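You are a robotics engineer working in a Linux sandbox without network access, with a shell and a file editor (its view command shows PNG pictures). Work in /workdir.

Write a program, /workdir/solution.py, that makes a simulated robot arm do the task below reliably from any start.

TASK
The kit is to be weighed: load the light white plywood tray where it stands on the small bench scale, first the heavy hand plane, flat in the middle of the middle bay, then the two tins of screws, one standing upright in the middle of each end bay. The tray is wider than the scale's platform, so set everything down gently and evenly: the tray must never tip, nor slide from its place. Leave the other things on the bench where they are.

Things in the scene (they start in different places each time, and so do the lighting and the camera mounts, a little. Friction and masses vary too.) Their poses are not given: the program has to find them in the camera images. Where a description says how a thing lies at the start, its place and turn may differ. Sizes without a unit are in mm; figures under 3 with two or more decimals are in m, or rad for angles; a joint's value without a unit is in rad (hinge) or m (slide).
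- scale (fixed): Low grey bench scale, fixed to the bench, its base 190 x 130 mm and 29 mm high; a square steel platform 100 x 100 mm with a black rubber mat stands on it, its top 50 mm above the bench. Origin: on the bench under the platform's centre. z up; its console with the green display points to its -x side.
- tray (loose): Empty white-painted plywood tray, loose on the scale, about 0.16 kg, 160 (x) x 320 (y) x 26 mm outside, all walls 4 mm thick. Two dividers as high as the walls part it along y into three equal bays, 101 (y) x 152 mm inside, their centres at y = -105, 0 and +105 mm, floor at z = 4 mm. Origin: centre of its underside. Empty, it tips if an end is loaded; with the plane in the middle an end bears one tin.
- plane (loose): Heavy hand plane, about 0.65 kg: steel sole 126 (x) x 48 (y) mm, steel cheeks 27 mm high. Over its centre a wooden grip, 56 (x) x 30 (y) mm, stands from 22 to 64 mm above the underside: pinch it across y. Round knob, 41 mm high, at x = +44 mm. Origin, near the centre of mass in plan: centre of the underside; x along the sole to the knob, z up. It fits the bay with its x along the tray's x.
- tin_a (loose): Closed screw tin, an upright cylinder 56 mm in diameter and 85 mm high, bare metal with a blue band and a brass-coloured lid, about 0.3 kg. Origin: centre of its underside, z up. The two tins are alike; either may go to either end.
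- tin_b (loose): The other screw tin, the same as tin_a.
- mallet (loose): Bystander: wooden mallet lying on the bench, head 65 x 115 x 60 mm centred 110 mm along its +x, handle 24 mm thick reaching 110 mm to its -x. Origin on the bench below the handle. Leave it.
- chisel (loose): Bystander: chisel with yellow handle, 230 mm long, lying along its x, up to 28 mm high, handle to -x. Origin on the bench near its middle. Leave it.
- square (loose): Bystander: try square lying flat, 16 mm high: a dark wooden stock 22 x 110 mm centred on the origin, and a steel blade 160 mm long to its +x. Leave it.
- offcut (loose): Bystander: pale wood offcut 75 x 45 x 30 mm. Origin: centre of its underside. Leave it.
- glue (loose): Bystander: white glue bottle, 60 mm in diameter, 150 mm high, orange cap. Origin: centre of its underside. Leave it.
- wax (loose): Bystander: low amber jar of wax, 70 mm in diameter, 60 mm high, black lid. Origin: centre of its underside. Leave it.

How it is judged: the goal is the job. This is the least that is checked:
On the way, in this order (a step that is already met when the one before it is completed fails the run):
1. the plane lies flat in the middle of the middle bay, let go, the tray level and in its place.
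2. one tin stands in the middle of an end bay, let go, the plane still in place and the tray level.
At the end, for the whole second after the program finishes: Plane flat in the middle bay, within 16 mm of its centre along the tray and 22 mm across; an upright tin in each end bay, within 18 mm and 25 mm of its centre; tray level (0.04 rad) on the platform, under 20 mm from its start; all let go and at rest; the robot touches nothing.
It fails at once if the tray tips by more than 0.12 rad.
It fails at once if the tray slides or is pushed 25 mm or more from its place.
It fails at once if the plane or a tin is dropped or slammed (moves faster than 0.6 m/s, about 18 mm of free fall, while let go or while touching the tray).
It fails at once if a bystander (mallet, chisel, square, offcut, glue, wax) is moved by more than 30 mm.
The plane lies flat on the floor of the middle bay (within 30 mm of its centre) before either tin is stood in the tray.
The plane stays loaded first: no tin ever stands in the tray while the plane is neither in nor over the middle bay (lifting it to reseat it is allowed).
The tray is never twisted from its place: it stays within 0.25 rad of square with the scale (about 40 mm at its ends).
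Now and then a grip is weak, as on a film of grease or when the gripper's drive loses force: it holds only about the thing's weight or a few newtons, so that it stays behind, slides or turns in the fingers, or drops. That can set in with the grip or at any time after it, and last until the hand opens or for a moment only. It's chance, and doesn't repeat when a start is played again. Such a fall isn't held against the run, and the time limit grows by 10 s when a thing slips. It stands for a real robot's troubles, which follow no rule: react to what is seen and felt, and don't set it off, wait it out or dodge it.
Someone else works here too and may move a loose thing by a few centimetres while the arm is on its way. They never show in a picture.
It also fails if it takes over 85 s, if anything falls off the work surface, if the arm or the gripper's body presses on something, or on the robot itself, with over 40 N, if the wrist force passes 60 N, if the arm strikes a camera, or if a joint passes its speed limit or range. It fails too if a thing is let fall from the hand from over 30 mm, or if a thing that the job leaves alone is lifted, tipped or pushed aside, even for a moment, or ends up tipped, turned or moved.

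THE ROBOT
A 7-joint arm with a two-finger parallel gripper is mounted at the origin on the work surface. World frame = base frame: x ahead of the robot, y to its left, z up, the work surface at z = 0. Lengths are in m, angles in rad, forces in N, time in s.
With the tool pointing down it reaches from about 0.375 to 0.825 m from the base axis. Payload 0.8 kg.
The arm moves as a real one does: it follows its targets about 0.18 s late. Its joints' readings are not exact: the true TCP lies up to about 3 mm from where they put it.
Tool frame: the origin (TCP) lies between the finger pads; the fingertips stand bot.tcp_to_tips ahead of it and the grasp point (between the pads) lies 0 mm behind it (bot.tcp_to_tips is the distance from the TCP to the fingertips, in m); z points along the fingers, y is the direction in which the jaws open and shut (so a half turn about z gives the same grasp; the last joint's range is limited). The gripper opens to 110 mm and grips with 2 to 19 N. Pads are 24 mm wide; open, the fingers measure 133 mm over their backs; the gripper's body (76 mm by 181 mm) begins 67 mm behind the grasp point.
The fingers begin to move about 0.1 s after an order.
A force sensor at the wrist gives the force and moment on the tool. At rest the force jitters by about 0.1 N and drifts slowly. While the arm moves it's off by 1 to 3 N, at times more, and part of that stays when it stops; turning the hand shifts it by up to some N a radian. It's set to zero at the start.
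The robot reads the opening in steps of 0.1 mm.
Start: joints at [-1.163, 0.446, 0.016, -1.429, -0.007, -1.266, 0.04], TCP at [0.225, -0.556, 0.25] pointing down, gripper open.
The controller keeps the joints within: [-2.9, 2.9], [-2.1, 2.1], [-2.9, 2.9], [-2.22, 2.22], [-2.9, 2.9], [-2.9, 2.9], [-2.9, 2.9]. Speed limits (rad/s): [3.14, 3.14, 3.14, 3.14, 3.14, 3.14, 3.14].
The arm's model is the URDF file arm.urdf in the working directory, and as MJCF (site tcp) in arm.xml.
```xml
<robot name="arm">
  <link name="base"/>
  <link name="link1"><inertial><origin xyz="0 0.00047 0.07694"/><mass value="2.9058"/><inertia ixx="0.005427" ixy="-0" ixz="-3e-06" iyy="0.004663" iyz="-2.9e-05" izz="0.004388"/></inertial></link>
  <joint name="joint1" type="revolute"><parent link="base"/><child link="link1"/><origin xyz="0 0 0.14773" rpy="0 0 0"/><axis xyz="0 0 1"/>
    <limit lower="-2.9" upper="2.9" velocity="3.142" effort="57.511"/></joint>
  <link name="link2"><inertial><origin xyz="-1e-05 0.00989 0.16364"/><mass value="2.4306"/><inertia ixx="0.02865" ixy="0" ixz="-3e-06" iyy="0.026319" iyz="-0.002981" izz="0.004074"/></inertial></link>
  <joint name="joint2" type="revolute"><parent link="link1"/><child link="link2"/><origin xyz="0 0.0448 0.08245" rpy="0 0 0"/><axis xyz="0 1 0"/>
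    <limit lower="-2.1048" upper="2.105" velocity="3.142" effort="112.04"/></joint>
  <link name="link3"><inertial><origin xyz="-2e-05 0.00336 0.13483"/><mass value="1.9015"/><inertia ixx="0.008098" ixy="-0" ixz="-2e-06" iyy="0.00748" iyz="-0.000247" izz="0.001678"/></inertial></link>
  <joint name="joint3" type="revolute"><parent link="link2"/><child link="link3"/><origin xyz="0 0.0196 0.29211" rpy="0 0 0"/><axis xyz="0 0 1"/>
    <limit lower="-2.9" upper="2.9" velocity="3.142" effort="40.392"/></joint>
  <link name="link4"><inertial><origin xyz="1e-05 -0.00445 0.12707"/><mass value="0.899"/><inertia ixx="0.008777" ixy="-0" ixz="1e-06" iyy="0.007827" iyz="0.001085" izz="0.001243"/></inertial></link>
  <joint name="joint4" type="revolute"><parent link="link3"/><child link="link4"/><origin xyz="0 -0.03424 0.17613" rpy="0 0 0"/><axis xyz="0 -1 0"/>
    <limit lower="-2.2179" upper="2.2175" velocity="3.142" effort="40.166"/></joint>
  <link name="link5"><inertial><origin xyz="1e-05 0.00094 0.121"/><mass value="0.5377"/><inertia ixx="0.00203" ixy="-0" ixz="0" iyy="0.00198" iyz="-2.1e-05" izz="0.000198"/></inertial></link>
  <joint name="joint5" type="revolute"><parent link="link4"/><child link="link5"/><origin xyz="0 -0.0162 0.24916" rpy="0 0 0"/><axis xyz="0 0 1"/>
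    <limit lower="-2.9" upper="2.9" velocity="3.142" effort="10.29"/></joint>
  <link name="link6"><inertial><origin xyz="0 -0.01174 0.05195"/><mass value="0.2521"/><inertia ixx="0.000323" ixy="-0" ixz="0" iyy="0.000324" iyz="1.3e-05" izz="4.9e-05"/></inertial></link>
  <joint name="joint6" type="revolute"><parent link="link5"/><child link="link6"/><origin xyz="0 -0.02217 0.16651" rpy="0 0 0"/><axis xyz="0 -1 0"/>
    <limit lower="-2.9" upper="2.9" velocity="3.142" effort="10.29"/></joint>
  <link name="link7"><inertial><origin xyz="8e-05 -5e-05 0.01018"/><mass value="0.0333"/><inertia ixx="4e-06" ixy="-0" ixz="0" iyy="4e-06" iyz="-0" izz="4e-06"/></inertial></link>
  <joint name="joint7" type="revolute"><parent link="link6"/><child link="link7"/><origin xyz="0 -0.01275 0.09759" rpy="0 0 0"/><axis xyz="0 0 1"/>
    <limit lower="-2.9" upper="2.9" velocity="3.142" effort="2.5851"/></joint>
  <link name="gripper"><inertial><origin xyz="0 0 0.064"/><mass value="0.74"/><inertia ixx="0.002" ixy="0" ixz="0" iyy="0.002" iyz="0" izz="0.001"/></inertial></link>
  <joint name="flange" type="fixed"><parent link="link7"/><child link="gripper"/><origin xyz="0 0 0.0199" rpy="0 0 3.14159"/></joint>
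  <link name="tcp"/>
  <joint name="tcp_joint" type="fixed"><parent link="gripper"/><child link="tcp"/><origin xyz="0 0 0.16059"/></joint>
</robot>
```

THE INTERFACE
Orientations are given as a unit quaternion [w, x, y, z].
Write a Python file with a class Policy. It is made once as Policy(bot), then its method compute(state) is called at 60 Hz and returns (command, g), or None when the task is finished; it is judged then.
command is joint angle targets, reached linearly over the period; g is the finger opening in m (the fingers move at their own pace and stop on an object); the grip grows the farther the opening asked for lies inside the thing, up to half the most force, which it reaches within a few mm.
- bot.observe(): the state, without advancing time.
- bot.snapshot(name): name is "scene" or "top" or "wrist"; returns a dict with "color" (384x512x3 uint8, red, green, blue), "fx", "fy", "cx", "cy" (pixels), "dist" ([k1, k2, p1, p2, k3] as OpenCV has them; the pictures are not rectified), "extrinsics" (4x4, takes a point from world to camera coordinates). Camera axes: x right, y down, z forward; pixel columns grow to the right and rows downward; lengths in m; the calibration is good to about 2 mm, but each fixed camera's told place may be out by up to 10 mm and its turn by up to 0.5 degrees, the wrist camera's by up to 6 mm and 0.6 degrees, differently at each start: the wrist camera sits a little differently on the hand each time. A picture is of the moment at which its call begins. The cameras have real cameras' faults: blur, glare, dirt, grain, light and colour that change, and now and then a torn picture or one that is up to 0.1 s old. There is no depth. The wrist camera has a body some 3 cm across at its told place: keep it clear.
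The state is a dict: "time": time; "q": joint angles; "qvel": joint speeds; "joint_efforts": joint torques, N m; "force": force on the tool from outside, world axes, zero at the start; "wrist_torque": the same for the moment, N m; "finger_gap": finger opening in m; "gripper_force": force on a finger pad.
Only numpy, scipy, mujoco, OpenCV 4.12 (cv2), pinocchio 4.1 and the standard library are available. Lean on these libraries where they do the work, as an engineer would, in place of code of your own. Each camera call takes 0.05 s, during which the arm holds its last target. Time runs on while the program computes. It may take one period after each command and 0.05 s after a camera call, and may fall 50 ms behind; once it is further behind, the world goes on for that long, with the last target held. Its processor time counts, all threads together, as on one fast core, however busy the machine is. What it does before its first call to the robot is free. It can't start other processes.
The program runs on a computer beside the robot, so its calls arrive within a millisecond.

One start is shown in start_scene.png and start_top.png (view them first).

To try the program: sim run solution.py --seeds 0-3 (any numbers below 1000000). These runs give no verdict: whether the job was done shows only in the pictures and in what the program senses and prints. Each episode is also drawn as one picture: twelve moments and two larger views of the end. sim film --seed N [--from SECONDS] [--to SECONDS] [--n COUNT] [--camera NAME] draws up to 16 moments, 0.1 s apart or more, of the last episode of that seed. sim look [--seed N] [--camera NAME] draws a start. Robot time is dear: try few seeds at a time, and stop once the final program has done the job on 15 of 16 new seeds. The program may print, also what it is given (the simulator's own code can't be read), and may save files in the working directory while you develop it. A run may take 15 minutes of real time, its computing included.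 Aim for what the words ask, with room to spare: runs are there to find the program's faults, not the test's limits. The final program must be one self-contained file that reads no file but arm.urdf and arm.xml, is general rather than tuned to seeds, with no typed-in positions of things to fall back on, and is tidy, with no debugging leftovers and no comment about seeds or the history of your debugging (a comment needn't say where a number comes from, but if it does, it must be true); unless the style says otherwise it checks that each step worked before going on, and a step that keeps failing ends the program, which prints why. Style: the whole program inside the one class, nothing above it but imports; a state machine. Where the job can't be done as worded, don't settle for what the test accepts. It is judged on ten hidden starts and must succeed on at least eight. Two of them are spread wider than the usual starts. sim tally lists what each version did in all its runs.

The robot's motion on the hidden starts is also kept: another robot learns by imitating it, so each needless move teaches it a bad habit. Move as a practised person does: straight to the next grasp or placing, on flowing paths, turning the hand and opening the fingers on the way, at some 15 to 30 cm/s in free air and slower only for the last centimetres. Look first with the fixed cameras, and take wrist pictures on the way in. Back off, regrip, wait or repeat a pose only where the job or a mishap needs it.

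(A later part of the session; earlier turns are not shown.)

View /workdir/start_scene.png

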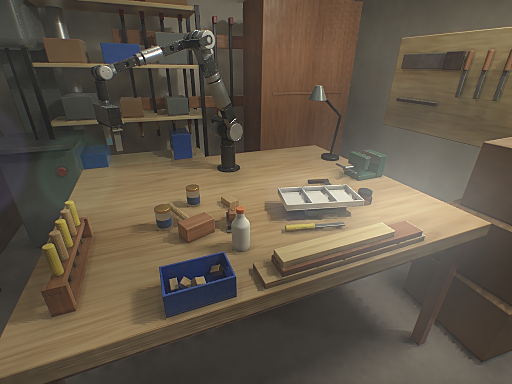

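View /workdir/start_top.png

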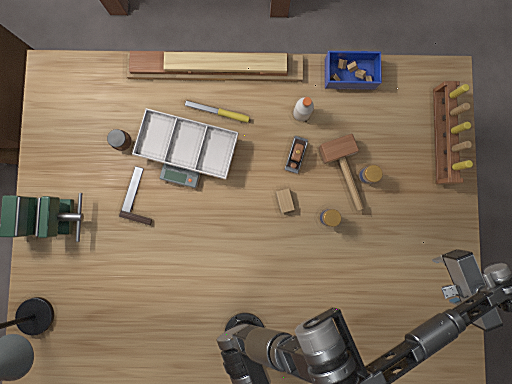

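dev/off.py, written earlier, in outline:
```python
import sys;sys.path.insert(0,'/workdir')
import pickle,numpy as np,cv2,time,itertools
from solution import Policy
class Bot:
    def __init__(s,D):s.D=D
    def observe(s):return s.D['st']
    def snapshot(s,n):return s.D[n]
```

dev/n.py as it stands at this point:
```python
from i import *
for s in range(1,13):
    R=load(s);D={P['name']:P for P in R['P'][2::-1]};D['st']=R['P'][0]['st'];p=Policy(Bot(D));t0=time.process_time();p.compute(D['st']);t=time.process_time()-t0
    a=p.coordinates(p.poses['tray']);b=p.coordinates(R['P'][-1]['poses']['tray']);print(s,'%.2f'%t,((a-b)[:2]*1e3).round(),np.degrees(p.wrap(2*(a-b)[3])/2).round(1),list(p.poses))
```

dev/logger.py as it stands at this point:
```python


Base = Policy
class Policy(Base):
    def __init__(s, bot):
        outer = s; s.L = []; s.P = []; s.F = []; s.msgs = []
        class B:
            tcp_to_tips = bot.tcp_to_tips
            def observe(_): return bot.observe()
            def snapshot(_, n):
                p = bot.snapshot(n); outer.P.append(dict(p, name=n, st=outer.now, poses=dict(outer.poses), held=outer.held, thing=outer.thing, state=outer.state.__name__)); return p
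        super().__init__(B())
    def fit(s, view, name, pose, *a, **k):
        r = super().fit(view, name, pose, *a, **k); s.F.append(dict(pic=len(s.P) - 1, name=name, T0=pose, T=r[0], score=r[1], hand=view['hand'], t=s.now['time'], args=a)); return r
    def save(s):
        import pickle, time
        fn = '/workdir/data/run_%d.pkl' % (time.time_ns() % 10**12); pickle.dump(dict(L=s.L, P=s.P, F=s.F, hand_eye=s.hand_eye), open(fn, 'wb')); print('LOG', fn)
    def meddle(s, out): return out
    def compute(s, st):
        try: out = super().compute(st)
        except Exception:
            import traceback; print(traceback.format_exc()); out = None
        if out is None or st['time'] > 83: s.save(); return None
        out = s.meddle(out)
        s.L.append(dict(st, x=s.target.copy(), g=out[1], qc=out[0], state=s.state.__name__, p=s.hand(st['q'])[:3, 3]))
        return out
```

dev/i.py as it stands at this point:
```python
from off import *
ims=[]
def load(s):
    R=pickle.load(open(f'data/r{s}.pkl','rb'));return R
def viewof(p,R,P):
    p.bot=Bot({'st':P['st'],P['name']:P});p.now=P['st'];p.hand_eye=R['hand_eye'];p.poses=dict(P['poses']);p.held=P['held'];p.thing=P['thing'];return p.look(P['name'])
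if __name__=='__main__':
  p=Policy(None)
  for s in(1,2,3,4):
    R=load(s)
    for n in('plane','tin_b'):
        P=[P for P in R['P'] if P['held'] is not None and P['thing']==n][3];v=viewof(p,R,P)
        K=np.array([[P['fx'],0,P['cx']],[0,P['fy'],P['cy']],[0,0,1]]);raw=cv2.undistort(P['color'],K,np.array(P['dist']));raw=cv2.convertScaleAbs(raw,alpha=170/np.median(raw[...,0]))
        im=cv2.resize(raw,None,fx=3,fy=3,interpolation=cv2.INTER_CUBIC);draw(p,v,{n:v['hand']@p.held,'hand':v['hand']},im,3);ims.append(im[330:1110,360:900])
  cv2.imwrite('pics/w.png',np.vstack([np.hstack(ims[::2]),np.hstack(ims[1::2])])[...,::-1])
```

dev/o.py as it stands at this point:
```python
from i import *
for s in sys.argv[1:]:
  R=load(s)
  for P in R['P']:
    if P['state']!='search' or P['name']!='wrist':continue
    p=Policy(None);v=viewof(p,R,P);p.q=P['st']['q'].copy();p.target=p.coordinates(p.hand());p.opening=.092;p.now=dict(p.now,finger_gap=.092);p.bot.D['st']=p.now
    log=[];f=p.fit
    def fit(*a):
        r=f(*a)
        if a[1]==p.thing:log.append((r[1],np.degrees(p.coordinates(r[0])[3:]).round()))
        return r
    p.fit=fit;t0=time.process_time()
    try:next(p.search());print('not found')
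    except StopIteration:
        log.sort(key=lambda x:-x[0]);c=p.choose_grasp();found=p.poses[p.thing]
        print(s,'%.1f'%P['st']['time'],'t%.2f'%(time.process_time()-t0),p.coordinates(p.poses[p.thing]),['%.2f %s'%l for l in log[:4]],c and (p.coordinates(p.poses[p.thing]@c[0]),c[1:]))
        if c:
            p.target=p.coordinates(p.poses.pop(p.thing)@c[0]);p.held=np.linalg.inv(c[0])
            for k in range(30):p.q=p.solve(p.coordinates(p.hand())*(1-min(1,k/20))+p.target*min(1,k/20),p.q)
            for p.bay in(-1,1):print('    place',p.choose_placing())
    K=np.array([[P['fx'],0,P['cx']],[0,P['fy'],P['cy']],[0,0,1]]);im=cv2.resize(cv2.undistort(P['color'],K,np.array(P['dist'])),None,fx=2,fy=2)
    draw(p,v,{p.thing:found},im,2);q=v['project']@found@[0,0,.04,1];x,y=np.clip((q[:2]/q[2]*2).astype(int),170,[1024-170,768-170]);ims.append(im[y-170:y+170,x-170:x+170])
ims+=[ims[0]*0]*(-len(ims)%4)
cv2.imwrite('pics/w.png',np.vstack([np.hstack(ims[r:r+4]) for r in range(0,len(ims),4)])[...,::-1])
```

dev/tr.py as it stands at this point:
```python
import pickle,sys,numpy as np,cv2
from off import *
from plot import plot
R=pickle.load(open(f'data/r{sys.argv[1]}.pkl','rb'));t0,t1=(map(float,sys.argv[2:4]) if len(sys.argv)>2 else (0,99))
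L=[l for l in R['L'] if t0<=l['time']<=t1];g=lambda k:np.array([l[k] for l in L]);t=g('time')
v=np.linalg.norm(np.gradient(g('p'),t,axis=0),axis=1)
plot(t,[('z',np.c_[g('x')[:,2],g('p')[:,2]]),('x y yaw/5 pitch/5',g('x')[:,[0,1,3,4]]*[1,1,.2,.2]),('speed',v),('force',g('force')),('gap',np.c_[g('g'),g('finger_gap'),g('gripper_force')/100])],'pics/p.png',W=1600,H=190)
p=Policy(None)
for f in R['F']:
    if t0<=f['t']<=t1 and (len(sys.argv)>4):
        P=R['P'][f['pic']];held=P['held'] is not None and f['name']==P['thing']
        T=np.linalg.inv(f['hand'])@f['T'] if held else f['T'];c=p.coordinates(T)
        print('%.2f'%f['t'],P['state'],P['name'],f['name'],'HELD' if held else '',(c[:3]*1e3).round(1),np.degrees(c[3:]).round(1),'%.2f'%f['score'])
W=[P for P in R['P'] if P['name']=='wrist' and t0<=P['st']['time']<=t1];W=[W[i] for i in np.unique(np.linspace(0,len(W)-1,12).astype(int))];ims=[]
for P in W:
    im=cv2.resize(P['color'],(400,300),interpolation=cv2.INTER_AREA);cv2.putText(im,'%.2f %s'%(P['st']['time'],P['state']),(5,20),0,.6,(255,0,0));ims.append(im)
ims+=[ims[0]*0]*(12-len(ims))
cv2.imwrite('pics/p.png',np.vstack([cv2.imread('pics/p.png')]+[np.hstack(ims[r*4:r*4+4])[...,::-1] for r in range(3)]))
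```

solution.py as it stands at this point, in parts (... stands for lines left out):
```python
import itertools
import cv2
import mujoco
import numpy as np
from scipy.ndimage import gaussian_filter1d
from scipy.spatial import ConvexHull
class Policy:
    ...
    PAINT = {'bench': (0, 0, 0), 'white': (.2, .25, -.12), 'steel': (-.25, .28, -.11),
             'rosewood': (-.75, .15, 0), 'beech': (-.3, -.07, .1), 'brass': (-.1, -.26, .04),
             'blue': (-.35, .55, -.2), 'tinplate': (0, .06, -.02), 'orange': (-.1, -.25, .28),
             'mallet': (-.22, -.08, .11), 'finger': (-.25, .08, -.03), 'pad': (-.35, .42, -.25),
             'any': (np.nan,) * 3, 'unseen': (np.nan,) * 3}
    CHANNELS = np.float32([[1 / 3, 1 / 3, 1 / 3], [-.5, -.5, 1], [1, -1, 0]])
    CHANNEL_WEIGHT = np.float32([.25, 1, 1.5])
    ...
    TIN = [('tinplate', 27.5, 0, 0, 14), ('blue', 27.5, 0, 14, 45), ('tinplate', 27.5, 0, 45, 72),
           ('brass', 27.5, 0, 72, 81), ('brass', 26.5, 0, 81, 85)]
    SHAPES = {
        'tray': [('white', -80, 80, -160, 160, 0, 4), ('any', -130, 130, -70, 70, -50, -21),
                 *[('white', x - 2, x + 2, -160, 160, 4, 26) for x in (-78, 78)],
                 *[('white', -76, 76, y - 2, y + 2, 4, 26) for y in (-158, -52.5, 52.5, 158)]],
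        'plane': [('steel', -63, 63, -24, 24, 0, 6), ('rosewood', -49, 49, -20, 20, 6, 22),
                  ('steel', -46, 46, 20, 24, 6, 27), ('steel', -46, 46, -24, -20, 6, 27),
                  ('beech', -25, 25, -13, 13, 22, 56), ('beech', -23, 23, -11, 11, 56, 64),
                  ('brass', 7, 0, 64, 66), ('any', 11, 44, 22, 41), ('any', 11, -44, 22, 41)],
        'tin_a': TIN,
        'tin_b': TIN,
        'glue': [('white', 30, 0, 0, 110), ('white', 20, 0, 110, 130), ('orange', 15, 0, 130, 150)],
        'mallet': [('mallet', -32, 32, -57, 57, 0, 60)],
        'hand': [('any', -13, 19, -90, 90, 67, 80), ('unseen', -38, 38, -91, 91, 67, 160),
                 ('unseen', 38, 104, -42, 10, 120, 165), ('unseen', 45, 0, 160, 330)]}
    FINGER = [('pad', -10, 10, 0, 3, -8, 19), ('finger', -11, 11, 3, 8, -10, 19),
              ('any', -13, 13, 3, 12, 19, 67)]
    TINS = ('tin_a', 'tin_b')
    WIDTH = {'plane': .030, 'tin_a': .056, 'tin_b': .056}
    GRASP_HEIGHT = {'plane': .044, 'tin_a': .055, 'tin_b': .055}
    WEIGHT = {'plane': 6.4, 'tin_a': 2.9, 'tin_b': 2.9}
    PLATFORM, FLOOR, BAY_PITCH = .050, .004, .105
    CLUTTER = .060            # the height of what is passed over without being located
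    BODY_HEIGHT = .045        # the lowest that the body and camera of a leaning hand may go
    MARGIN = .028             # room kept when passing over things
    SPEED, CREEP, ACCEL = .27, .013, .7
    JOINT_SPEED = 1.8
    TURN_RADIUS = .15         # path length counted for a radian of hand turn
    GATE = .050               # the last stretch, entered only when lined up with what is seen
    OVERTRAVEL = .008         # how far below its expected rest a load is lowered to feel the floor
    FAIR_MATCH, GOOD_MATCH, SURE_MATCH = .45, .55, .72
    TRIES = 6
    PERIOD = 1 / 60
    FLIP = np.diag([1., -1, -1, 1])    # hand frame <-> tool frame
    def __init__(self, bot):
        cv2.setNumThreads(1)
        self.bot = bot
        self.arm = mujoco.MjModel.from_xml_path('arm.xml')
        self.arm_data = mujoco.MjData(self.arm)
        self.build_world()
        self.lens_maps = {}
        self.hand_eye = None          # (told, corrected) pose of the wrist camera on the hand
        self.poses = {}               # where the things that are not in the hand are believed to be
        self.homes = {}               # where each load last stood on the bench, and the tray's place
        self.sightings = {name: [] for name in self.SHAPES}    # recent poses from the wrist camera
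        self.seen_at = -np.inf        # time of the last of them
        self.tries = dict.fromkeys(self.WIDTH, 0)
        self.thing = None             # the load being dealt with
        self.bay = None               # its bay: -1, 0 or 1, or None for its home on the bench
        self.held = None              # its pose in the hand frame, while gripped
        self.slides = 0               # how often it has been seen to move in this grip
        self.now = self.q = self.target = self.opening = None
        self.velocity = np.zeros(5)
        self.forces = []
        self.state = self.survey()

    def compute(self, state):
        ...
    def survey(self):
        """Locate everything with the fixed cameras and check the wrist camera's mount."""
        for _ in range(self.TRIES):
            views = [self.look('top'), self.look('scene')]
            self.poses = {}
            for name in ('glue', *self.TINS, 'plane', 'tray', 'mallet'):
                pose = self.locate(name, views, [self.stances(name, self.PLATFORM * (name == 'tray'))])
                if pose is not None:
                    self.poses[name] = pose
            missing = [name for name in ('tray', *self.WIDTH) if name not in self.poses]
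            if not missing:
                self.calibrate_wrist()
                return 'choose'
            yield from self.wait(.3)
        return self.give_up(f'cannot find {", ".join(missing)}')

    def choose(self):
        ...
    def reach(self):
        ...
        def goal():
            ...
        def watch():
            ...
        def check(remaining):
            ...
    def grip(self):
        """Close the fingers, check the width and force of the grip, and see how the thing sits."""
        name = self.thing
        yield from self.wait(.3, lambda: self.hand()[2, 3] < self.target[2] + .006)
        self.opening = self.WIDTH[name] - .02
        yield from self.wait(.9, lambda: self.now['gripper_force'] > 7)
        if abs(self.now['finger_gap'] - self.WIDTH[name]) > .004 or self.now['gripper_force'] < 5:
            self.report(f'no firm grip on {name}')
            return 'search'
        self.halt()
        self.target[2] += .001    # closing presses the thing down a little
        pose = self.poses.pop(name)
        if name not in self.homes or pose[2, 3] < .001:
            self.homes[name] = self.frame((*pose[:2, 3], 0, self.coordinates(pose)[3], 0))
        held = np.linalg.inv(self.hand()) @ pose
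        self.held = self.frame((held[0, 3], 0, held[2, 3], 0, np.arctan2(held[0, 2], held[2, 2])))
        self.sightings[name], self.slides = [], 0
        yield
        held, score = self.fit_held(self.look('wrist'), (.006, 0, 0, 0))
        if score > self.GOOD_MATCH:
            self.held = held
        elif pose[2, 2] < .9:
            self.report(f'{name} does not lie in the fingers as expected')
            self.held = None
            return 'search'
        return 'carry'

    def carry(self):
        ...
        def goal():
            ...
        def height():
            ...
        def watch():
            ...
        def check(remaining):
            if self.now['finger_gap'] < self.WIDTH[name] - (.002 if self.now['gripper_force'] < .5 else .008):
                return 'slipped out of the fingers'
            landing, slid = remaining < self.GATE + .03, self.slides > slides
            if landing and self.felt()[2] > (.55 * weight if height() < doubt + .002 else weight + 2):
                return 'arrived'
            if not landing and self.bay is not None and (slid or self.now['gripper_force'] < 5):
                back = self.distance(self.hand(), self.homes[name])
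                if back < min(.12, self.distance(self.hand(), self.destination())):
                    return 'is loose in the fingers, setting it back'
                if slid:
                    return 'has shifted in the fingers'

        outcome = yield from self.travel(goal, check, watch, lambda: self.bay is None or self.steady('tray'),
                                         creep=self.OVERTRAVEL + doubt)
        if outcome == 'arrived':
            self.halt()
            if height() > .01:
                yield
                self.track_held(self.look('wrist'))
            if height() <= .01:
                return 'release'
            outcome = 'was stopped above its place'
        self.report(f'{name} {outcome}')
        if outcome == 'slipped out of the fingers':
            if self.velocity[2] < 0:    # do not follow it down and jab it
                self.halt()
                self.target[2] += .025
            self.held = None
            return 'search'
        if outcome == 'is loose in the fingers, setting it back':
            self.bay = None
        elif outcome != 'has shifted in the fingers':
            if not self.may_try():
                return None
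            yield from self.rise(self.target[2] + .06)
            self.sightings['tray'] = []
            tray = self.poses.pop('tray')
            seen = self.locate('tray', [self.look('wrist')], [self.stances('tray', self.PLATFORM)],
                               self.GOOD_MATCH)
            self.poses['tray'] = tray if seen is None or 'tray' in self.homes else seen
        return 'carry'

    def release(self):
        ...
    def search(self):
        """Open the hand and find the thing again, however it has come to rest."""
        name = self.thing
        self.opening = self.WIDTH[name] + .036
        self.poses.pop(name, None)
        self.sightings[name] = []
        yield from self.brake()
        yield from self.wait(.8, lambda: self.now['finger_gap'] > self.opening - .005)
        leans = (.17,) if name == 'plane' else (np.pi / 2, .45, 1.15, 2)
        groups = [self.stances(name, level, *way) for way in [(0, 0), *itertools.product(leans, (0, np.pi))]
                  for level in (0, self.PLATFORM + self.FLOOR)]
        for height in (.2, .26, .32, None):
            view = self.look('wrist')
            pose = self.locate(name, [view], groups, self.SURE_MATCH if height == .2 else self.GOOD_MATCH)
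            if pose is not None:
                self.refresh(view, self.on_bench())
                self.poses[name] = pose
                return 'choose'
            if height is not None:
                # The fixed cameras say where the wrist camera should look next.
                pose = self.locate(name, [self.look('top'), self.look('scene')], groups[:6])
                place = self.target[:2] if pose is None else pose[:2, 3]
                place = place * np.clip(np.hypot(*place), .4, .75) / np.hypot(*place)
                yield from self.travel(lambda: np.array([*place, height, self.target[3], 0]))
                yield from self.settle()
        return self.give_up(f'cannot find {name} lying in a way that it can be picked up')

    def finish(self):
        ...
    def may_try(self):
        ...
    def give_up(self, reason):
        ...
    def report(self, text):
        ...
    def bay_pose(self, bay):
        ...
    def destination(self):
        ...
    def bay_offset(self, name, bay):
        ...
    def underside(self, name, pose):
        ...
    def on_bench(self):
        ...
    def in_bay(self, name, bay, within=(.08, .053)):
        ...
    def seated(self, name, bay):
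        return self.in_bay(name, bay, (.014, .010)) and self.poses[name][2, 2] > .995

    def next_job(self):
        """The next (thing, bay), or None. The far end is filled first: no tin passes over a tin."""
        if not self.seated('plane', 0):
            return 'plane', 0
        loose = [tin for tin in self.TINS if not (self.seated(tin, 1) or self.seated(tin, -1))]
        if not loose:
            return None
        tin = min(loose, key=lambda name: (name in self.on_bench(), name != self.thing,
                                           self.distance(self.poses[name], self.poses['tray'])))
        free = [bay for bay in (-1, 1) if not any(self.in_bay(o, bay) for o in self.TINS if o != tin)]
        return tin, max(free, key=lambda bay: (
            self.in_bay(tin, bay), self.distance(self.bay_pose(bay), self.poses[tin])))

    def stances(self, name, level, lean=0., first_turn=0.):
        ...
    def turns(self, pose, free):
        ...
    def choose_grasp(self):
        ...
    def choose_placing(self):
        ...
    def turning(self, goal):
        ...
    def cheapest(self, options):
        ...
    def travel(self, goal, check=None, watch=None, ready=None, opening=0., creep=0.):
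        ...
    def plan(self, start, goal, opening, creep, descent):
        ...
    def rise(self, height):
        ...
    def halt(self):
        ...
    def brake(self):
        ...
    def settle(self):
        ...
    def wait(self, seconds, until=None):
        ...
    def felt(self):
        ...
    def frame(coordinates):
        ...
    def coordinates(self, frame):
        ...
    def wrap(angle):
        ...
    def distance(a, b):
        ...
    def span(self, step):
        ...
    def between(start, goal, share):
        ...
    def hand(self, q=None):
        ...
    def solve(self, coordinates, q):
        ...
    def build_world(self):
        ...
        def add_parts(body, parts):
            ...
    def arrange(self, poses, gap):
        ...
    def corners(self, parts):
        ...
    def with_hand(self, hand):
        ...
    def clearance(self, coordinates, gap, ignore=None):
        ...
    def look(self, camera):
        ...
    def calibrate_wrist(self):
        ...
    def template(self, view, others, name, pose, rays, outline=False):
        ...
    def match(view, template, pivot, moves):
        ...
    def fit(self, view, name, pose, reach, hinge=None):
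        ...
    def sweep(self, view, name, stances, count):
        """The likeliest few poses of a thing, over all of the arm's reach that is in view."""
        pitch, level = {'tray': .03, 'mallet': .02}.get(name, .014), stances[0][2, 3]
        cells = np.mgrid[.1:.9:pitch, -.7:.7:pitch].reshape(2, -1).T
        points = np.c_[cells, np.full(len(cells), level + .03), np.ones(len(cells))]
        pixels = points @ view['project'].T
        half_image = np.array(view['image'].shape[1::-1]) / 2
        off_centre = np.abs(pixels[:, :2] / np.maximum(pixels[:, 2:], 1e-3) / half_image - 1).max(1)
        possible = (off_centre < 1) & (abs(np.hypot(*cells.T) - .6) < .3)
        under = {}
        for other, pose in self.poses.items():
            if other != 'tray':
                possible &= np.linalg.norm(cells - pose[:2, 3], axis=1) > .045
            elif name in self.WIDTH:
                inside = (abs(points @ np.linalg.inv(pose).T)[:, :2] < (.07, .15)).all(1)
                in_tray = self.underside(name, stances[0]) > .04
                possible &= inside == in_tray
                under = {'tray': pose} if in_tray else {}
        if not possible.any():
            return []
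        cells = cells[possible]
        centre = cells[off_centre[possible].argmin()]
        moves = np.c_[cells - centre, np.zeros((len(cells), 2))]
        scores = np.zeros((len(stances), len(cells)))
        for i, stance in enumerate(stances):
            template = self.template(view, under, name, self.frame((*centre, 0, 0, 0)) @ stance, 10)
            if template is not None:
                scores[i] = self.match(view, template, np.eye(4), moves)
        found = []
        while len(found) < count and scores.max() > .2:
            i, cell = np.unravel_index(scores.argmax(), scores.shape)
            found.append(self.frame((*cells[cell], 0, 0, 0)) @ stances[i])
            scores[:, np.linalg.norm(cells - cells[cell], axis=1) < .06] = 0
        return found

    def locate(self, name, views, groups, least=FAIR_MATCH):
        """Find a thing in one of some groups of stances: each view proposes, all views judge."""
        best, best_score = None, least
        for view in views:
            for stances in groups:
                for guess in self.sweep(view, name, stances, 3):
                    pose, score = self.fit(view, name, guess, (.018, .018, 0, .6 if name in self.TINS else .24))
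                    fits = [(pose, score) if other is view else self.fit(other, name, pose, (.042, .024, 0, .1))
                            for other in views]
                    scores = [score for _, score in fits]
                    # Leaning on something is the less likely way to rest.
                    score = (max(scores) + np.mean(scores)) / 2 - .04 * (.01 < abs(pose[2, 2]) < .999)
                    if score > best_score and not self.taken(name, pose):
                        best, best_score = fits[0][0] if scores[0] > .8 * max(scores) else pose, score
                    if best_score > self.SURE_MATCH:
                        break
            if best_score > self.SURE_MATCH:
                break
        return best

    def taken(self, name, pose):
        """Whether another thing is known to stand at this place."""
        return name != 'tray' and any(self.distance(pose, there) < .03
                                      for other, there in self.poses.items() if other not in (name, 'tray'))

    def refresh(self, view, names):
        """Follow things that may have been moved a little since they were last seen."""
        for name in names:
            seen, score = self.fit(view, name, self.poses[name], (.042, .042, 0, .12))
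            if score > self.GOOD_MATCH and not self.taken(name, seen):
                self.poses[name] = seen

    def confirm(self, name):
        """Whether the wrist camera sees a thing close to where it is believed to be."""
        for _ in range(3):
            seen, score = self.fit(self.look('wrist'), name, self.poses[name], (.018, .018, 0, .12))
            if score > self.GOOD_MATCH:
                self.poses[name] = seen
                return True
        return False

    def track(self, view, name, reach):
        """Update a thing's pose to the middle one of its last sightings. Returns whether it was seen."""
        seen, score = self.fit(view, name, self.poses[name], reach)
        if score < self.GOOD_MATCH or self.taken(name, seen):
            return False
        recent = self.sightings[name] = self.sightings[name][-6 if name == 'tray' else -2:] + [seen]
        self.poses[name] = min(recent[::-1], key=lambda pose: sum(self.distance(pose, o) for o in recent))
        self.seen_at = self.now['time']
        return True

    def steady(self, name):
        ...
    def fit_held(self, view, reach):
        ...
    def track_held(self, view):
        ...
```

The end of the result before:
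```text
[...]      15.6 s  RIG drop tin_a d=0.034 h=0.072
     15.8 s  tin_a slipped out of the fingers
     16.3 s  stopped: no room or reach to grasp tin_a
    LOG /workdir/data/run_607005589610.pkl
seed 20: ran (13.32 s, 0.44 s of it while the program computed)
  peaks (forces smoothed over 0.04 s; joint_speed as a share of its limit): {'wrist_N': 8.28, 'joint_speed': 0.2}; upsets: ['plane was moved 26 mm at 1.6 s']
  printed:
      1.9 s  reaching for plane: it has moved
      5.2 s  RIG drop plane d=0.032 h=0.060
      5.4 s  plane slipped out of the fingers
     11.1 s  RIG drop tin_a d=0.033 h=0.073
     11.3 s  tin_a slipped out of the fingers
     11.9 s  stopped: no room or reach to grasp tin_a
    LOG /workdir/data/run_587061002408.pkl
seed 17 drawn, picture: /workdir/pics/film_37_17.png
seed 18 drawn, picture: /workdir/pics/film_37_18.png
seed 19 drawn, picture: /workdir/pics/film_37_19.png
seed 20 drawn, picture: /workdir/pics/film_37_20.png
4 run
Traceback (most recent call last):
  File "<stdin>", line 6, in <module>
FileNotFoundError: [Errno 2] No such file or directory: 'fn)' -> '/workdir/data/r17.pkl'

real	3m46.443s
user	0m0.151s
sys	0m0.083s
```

```bash
cd /workdir; mv data/run_607005589610.pkl data/r19.pkl; mv data/run_587061002408.pkl data/r20.pkl; rm -f data/run_*; python - <<'E'
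l=open('dev/logger.py').read()
l=l.replace("        import pickle, time\n","        import pickle, time\n        s.P = s.P[:3] + s.P[3:][-95:] if False else s.P\n        for P in s.P[:max(0, len(s.P) - 90)][3:]:\n            if P['state'] != 'search': P['color'] = cv2.imencode('.jpg', P['color'], [1, 90])[1]\n")
l=l.replace("        s.P = s.P[:3] + s.P[3:][-95:] if False else s.P\n","")
open('dev/logger.py','w').write(l)
t=open('dev/i.py').read().replace("R=pickle.load(open(f'data/r{s}.pkl','rb'));return R","R=pickle.load(open(f'data/r{s}.pkl','rb'))\n    for P in R['P']:\n        if P['color'].ndim<3:P['color']=cv2.imdecode(P['color'],1)\n    return R");open('dev/i.py','w').write(t)
t=open('dev/tr.py').read().replace("from off import *","from i import *").replace("pickle.load(open(f'data/r{sys.argv[1]}.pkl','rb'))","load(sys.argv[1])");open('dev/tr.py','w').write(t)
E
export OMP_NUM_THREADS=1; python dev/o.py 19 20 | grep -v place; python -c "
import cv2,numpy as np
a=[cv2.imread(f'pics/film_37_{s}.png')[675:] for s in(17,18,19,20)];w=cv2.imread('pics/w.png');cv2.imwrite('pics/p.png',np.vstack([np.hstack(a[:2]),np.hstack(a[2:]),np.pad(w,((0,0),(0,2400-w.shape[1]),(0,0)))]))"
```

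View /workdir/pics/p.png

```text
19 6.5 t0.34 [ 0.606  0.156  0.054 -0.009 -0.   ] ['0.87 [-1. -0.]', '0.86 [ 1. 10.]', '0.83 [176.  10.]', '0.44 [88. -0.]'] (array([ 0.606,  0.156,  0.098, -0.009, -0.   ]), (0.066, 0.012526284939118918))
19 16.3 t1.04 [0.608 0.266 0.012 1.462 0.45 ] ['0.85 [84. 26.]', '0.77 [84. 26.]', '0.70 [-6. 90.]', '0.70 [-6. 90.]'] None
20 5.9 t0.30 [ 0.581  0.109  0.054 -0.044 -0.   ] ['0.79 [-13.  10.]', '0.79 [-13.  10.]', '0.76 [-3. -0.]', '0.00 [68. -0.]'] (array([ 0.581,  0.109,  0.098, -0.044, -0.   ]), (0.05, 0.013288889903953273))
20 11.8 t0.85 [ 0.565  0.044  0.028 -0.164  1.571] ['0.83 [-10.  66.]', '0.82 [-9. 90.]', '0.73 [82. 26.]', '0.70 [ 0. -0.]'] None
```

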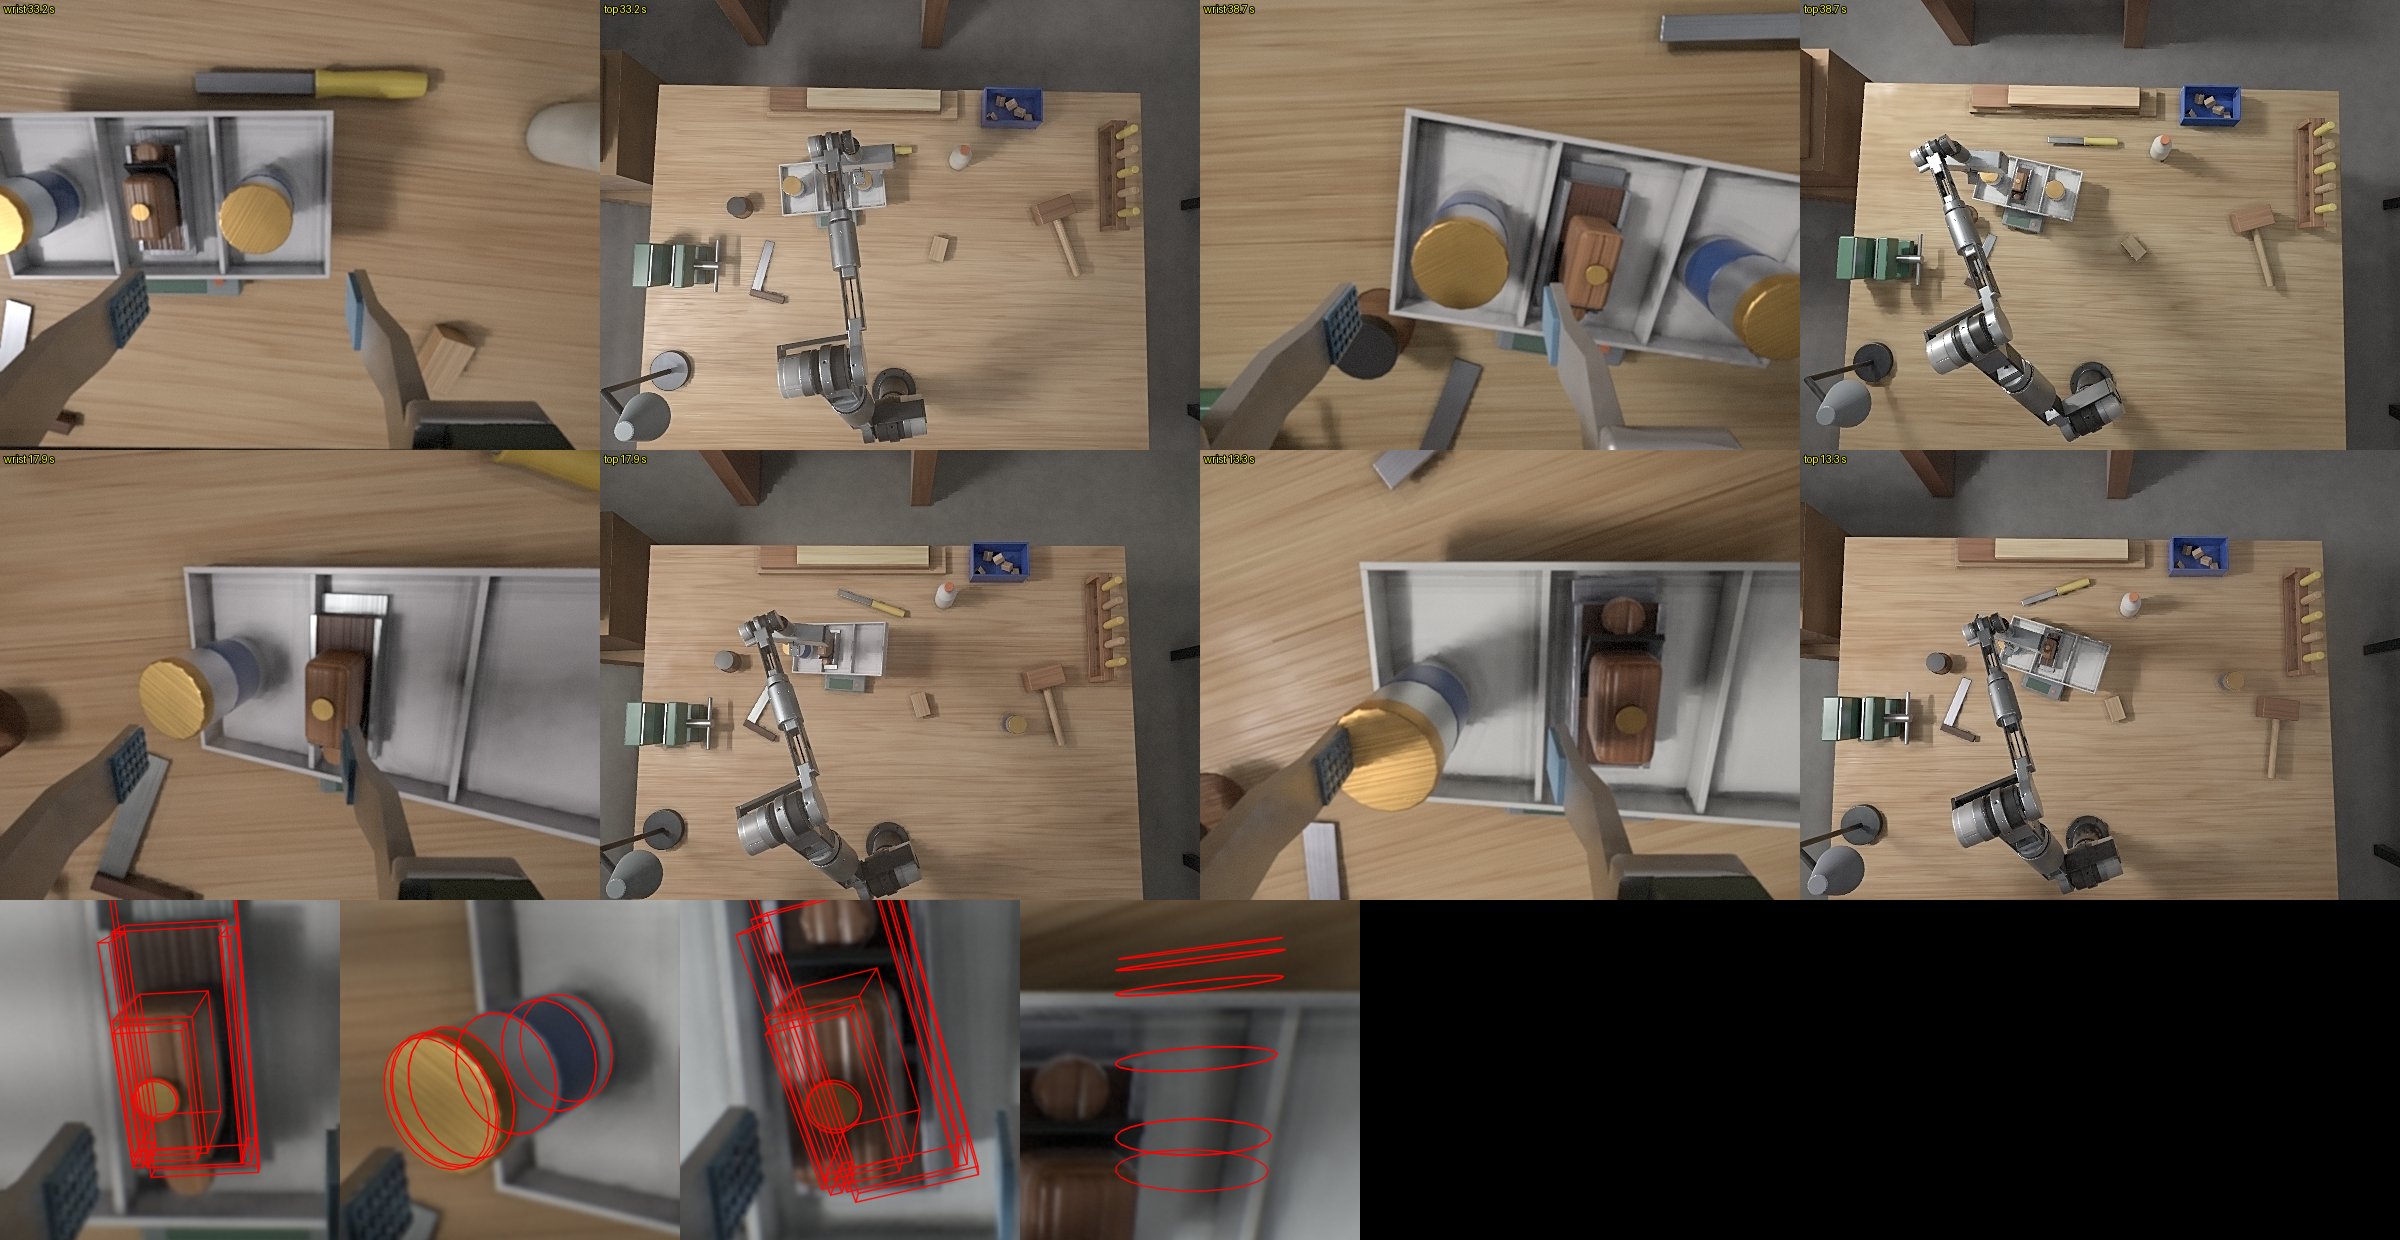

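```bash
cd /workdir; python - <<'E'
s=open('solution.py').read()
def rep(a,b,n=1):
    global s
    assert s.count(a)==n,(a,s.count(a))
    s=s.replace(a,b)
def between(a,b,new):
    global s
    i=s.index(a);j=s.index(b,i);s=s[:i]+new+s[j:]
between("    def taken(","    def refresh",'''    def possible(self, name, places, level):
        """For places (x, y), whether a thing could rest there on a level, given the others."""
        free = np.ones(len(places), bool)
        for other, pose in self.poses.items():
            offsets = (places - pose[:2, 3]) @ pose[:2, :2]
            if other == 'tray' and name != 'tray':
                free &= (abs(offsets) < (.08, .16)).all(1) == (level > .04)
            elif name not in (other, 'tray'):
                free &= np.linalg.norm(places - pose[:2, 3], axis=1) > .035
        return free

    def plausible(self, name, pose):
        return self.possible(name, (pose @ (0, 0, .04, 1))[None, :2], self.underside(name, pose))[0]

''')
rep("not self.taken(name, pose)","self.plausible(name, pose)")
rep("not self.taken(name, seen)","self.plausible(name, seen)")
rep("or self.taken(name, seen)","or not self.plausible(name, seen)")
between("        pitch, level = {'tray'","        moves = np.c_[cells - centre",'''        pitch, level = {'tray': .03, 'mallet': .02}.get(name, .014), self.underside(name, stances[0])
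        cells = np.mgrid[.1:.9:pitch, -.7:.7:pitch].reshape(2, -1).T
        pixels = np.c_[cells, np.full(len(cells), level + .03), np.ones(len(cells))] @ view['project'].T
        half_image = np.array(view['image'].shape[1::-1]) / 2
        off_centre = np.abs(pixels[:, :2] / np.maximum(pixels[:, 2:], 1e-3) / half_image - 1).max(1)
        keep = (off_centre < 1) & (abs(np.hypot(*cells.T) - .6) < .3) & self.possible(name, cells, level)
        if not keep.any():
            return []
        cells = cells[keep]
        centre = cells[off_centre[keep].argmin()]
        under = {'tray': self.poses['tray']} if name != 'tray' and level > .04 else {}
''')
rep('''        """Find a thing in one of some groups of stances: each view proposes, all views judge."""''','''        """A thing's (pose or None, score) among groups of stances: each view proposes, all judge."""''')
rep("""                break
        return best
""","""                break
        return best, best_score
""")
rep("""                pose = self.locate(name, views, [self.stances(name, self.PLATFORM * (name == 'tray'))])""","""                pose, _ = self.locate(name, views, [self.stances(name, self.PLATFORM * (name == 'tray'))])""")
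between("            self.sightings['tray'] = []\n","        return 'carry'\n\n    def release","""            self.find_tray(self.look('wrist'))
""")
between("        for height in (.2, .26","        return self.give_up(f'cannot find {name}","""        for height in (.2, .26, .32, None):
            view = self.look('wrist')
            if 'tray' in self.homes and self.distance(view['hand'], self.poses['tray']) < .18:
                self.find_tray(view)
            self.refresh(view, [other for other in self.poses if other != 'tray'])
            pose, score = self.locate(name, [view], groups, self.GOOD_MATCH)
            if pose is not None and (score > self.SURE_MATCH or height != .2):
                self.poses[name], self.doubtful = pose, name if score < .84 else None
                return 'choose'
            if height is not None:
                if pose is None:
                    pose, _ = self.locate(name, [self.look('top'), self.look('scene')], groups[:6])
                place = self.target[:2] if pose is None else pose[:2, 3]
                place = place * np.clip(np.hypot(*place), .4, .75) / np.hypot(*place)
                yield from self.travel(lambda: np.array([*place, height, self.target[3], 0]))
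                yield from self.settle()
""")
rep("""    def confirm(self""",'''    def find_tray(self, view):
        """Measure the tray afresh, after it may have been knocked or mistaken."""
        self.sightings['tray'] = []
        seen, _ = self.locate('tray', [view], [self.stances('tray', self.PLATFORM)], self.SURE_MATCH)
        if seen is not None:
            half_turns = np.round((self.coordinates(seen)[3] - self.coordinates(self.poses['tray'])[3]) / np.pi)
            self.poses['tray'] = seen @ self.frame((0, 0, 0, half_turns * np.pi, 0))

    def confirm(self''')
rep("""        return self.in_bay(name, bay, (.014, .010)) and self.poses[name][2, 2] > .995
""","""        return name != self.doubtful and self.in_bay(name, bay, (.014, .010)) and self.poses[name][2, 2] > .995
""")
rep("""        if not self.seated('plane', 0):
            return 'plane', 0
""","""        # With one end loaded, the tray would tip if the plane were lifted to reseat it.
        ends_loaded = sum(self.in_bay(tin, bay) for tin in self.TINS for bay in (-1, 1))
        if not self.seated('plane', 0) and not (ends_loaded == 1 and self.in_bay('plane', 0)):
            return 'plane', 0
""")
rep("""        self.slides = 0               # how""","""        self.doubtful = None          # a fallen load that is not seen well enough to leave as it lies
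        self.slides = 0               # how""")
rep("self.sightings[name], self.slides = [], 0","self.sightings[name], self.slides, self.doubtful = [], 0, None")
open('solution.py','w').write(s)
E
export OMP_NUM_THREADS=1; python dev/o.py 19 20 5 6 7 8| grep -v place; python dev/n.py
```

View /workdir/pics/w.png

```text
19 6.5 t0.42 [ 0.606  0.156  0.054 -0.009 -0.   ] ['0.87 [-1. -0.]', '0.86 [ 1. 10.]', '0.83 [176.  10.]', '0.69 [94. 10.]'] (array([ 0.606,  0.156,  0.098, -0.009, -0.   ]), (0.066, 0.012526284939118918))
19 16.3 t1.12 [0.527 0.215 0.012 2.5   0.45 ] ['0.77 [143.  26.]', '0.77 [34. 26.]', '0.75 [109.  26.]', '0.73 [-12.  66.]'] None
20 5.9 t0.26 [ 0.581  0.109  0.054 -0.044 -0.   ] ['0.79 [-13.  10.]', '0.76 [-3. -0.]', '0.60 [20. 10.]', '0.00 [68. -0.]'] (array([ 0.581,  0.109,  0.098, -0.044, -0.   ]), (0.05, 0.013288889903953273))
not found
5 16.3 t0.62 [ 0.485 -0.219  0.028  0.578  1.571] ['0.87 [33. 90.]', '0.79 [ 34. 115.]', '0.79 [30. 66.]', '0.78 [-146.   90.]'] (array([ 0.531, -0.189,  0.028,  0.578,  0.518]), (0.092, 0.021603770089913474))
5 28.6 t0.67 [ 0.617 -0.156  0.028  1.555  1.571] ['0.82 [89. 90.]', '0.71 [121.  66.]', '0.69 [-90.  90.]', '0.69 [141.  26.]'] (array([ 0.618, -0.101,  0.028, -1.587, -0.518]), (0.092, np.float64(0.02237088206692732)))
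6 17.8 t0.64 [ 0.533 -0.091  0.028  1.975  1.571] ['0.82 [113.  90.]', '0.76 [-67.  90.]', '0.75 [-242.   66.]', '0.73 [-79.  66.]'] (array([ 0.512, -0.041,  0.028, -1.166, -0.518]), (0.092, np.float64(0.02237088206692732)))
7 15.4 t1.06 [ 0.496 -0.074  0.028  1.26   1.571] ['0.84 [72. 90.]', '0.77 [252.  90.]', '0.77 [ 80. 115.]', '0.75 [-104.  115.]'] (array([ 0.512, -0.022,  0.028,  1.26 , -0.   ]), (0.092, 0.019000000000000013))
8 17.0 t0.69 [ 0.555 -0.264  0.028 -3.578  1.571] ['0.83 [-205.   90.]', '0.78 [-201.   66.]', '0.77 [-202.   66.]', '0.76 [-23.  90.]'] (array([ 0.505, -0.24 ,  0.028, -0.436, -0.518]), (0.092, np.float64(0.02237088206692732)))
8 29.5 t0.77 [ 0.597 -0.128  0.028  1.63   1.571] ['0.83 [93. 90.]', '0.77 [-82.  90.]', '0.74 [-80.  66.]', '0.68 [-32. 115.]'] (array([ 0.594, -0.073,  0.028,  1.63 ,  0.267]), (0.092, 0.028))
1 0.94 [-3. 17.] -1.1 ['glue', 'tin_a', 'tin_b', 'plane', 'tray', 'mallet']
2 1.00 [16.  1.] -0.8 ['glue', 'tin_a', 'tin_b', 'plane', 'tray', 'mallet']
3 0.68 [ 8. -4.] -1.6 ['glue', 'tin_a', 'tin_b', 'plane', 'tray', 'mallet']
4 0.98 [-1. -0.] -1.7 ['glue', 'tin_a', 'tin_b', 'plane', 'tray', 'mallet']
5 0.84 [3. 1.] -0.6 ['glue', 'tin_a', 'tin_b', 'plane', 'tray', 'mallet']
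6 1.42 [-2. -3.] -0.7 ['glue', 'tin_a', 'tin_b', 'plane', 'tray', 'mallet']
7 0.85 [ 3. -2.] -0.9 ['glue', 'tin_a', 'tin_b', 'plane', 'tray', 'mallet']
8 0.84 [ 5. -4.] -0.8 ['glue', 'tin_a', 'tin_b', 'plane', 'tray', 'mallet']
9 1.49 [15.  6.] -1.3 ['glue', 'tin_a', 'tin_b', 'plane', 'tray', 'mallet']
10 0.94 [4. 0.] -1.2 ['glue', 'tin_a', 'tin_b', 'plane', 'tray', 'mallet']
11 1.52 [-8. -1.] -0.0 ['glue', 'tin_a', 'tin_b', 'plane', 'tray', 'mallet']
12 0.88 [6. 7.] -0.8 ['glue', 'tin_a', 'tin_b', 'plane', 'tray', 'mallet']
```

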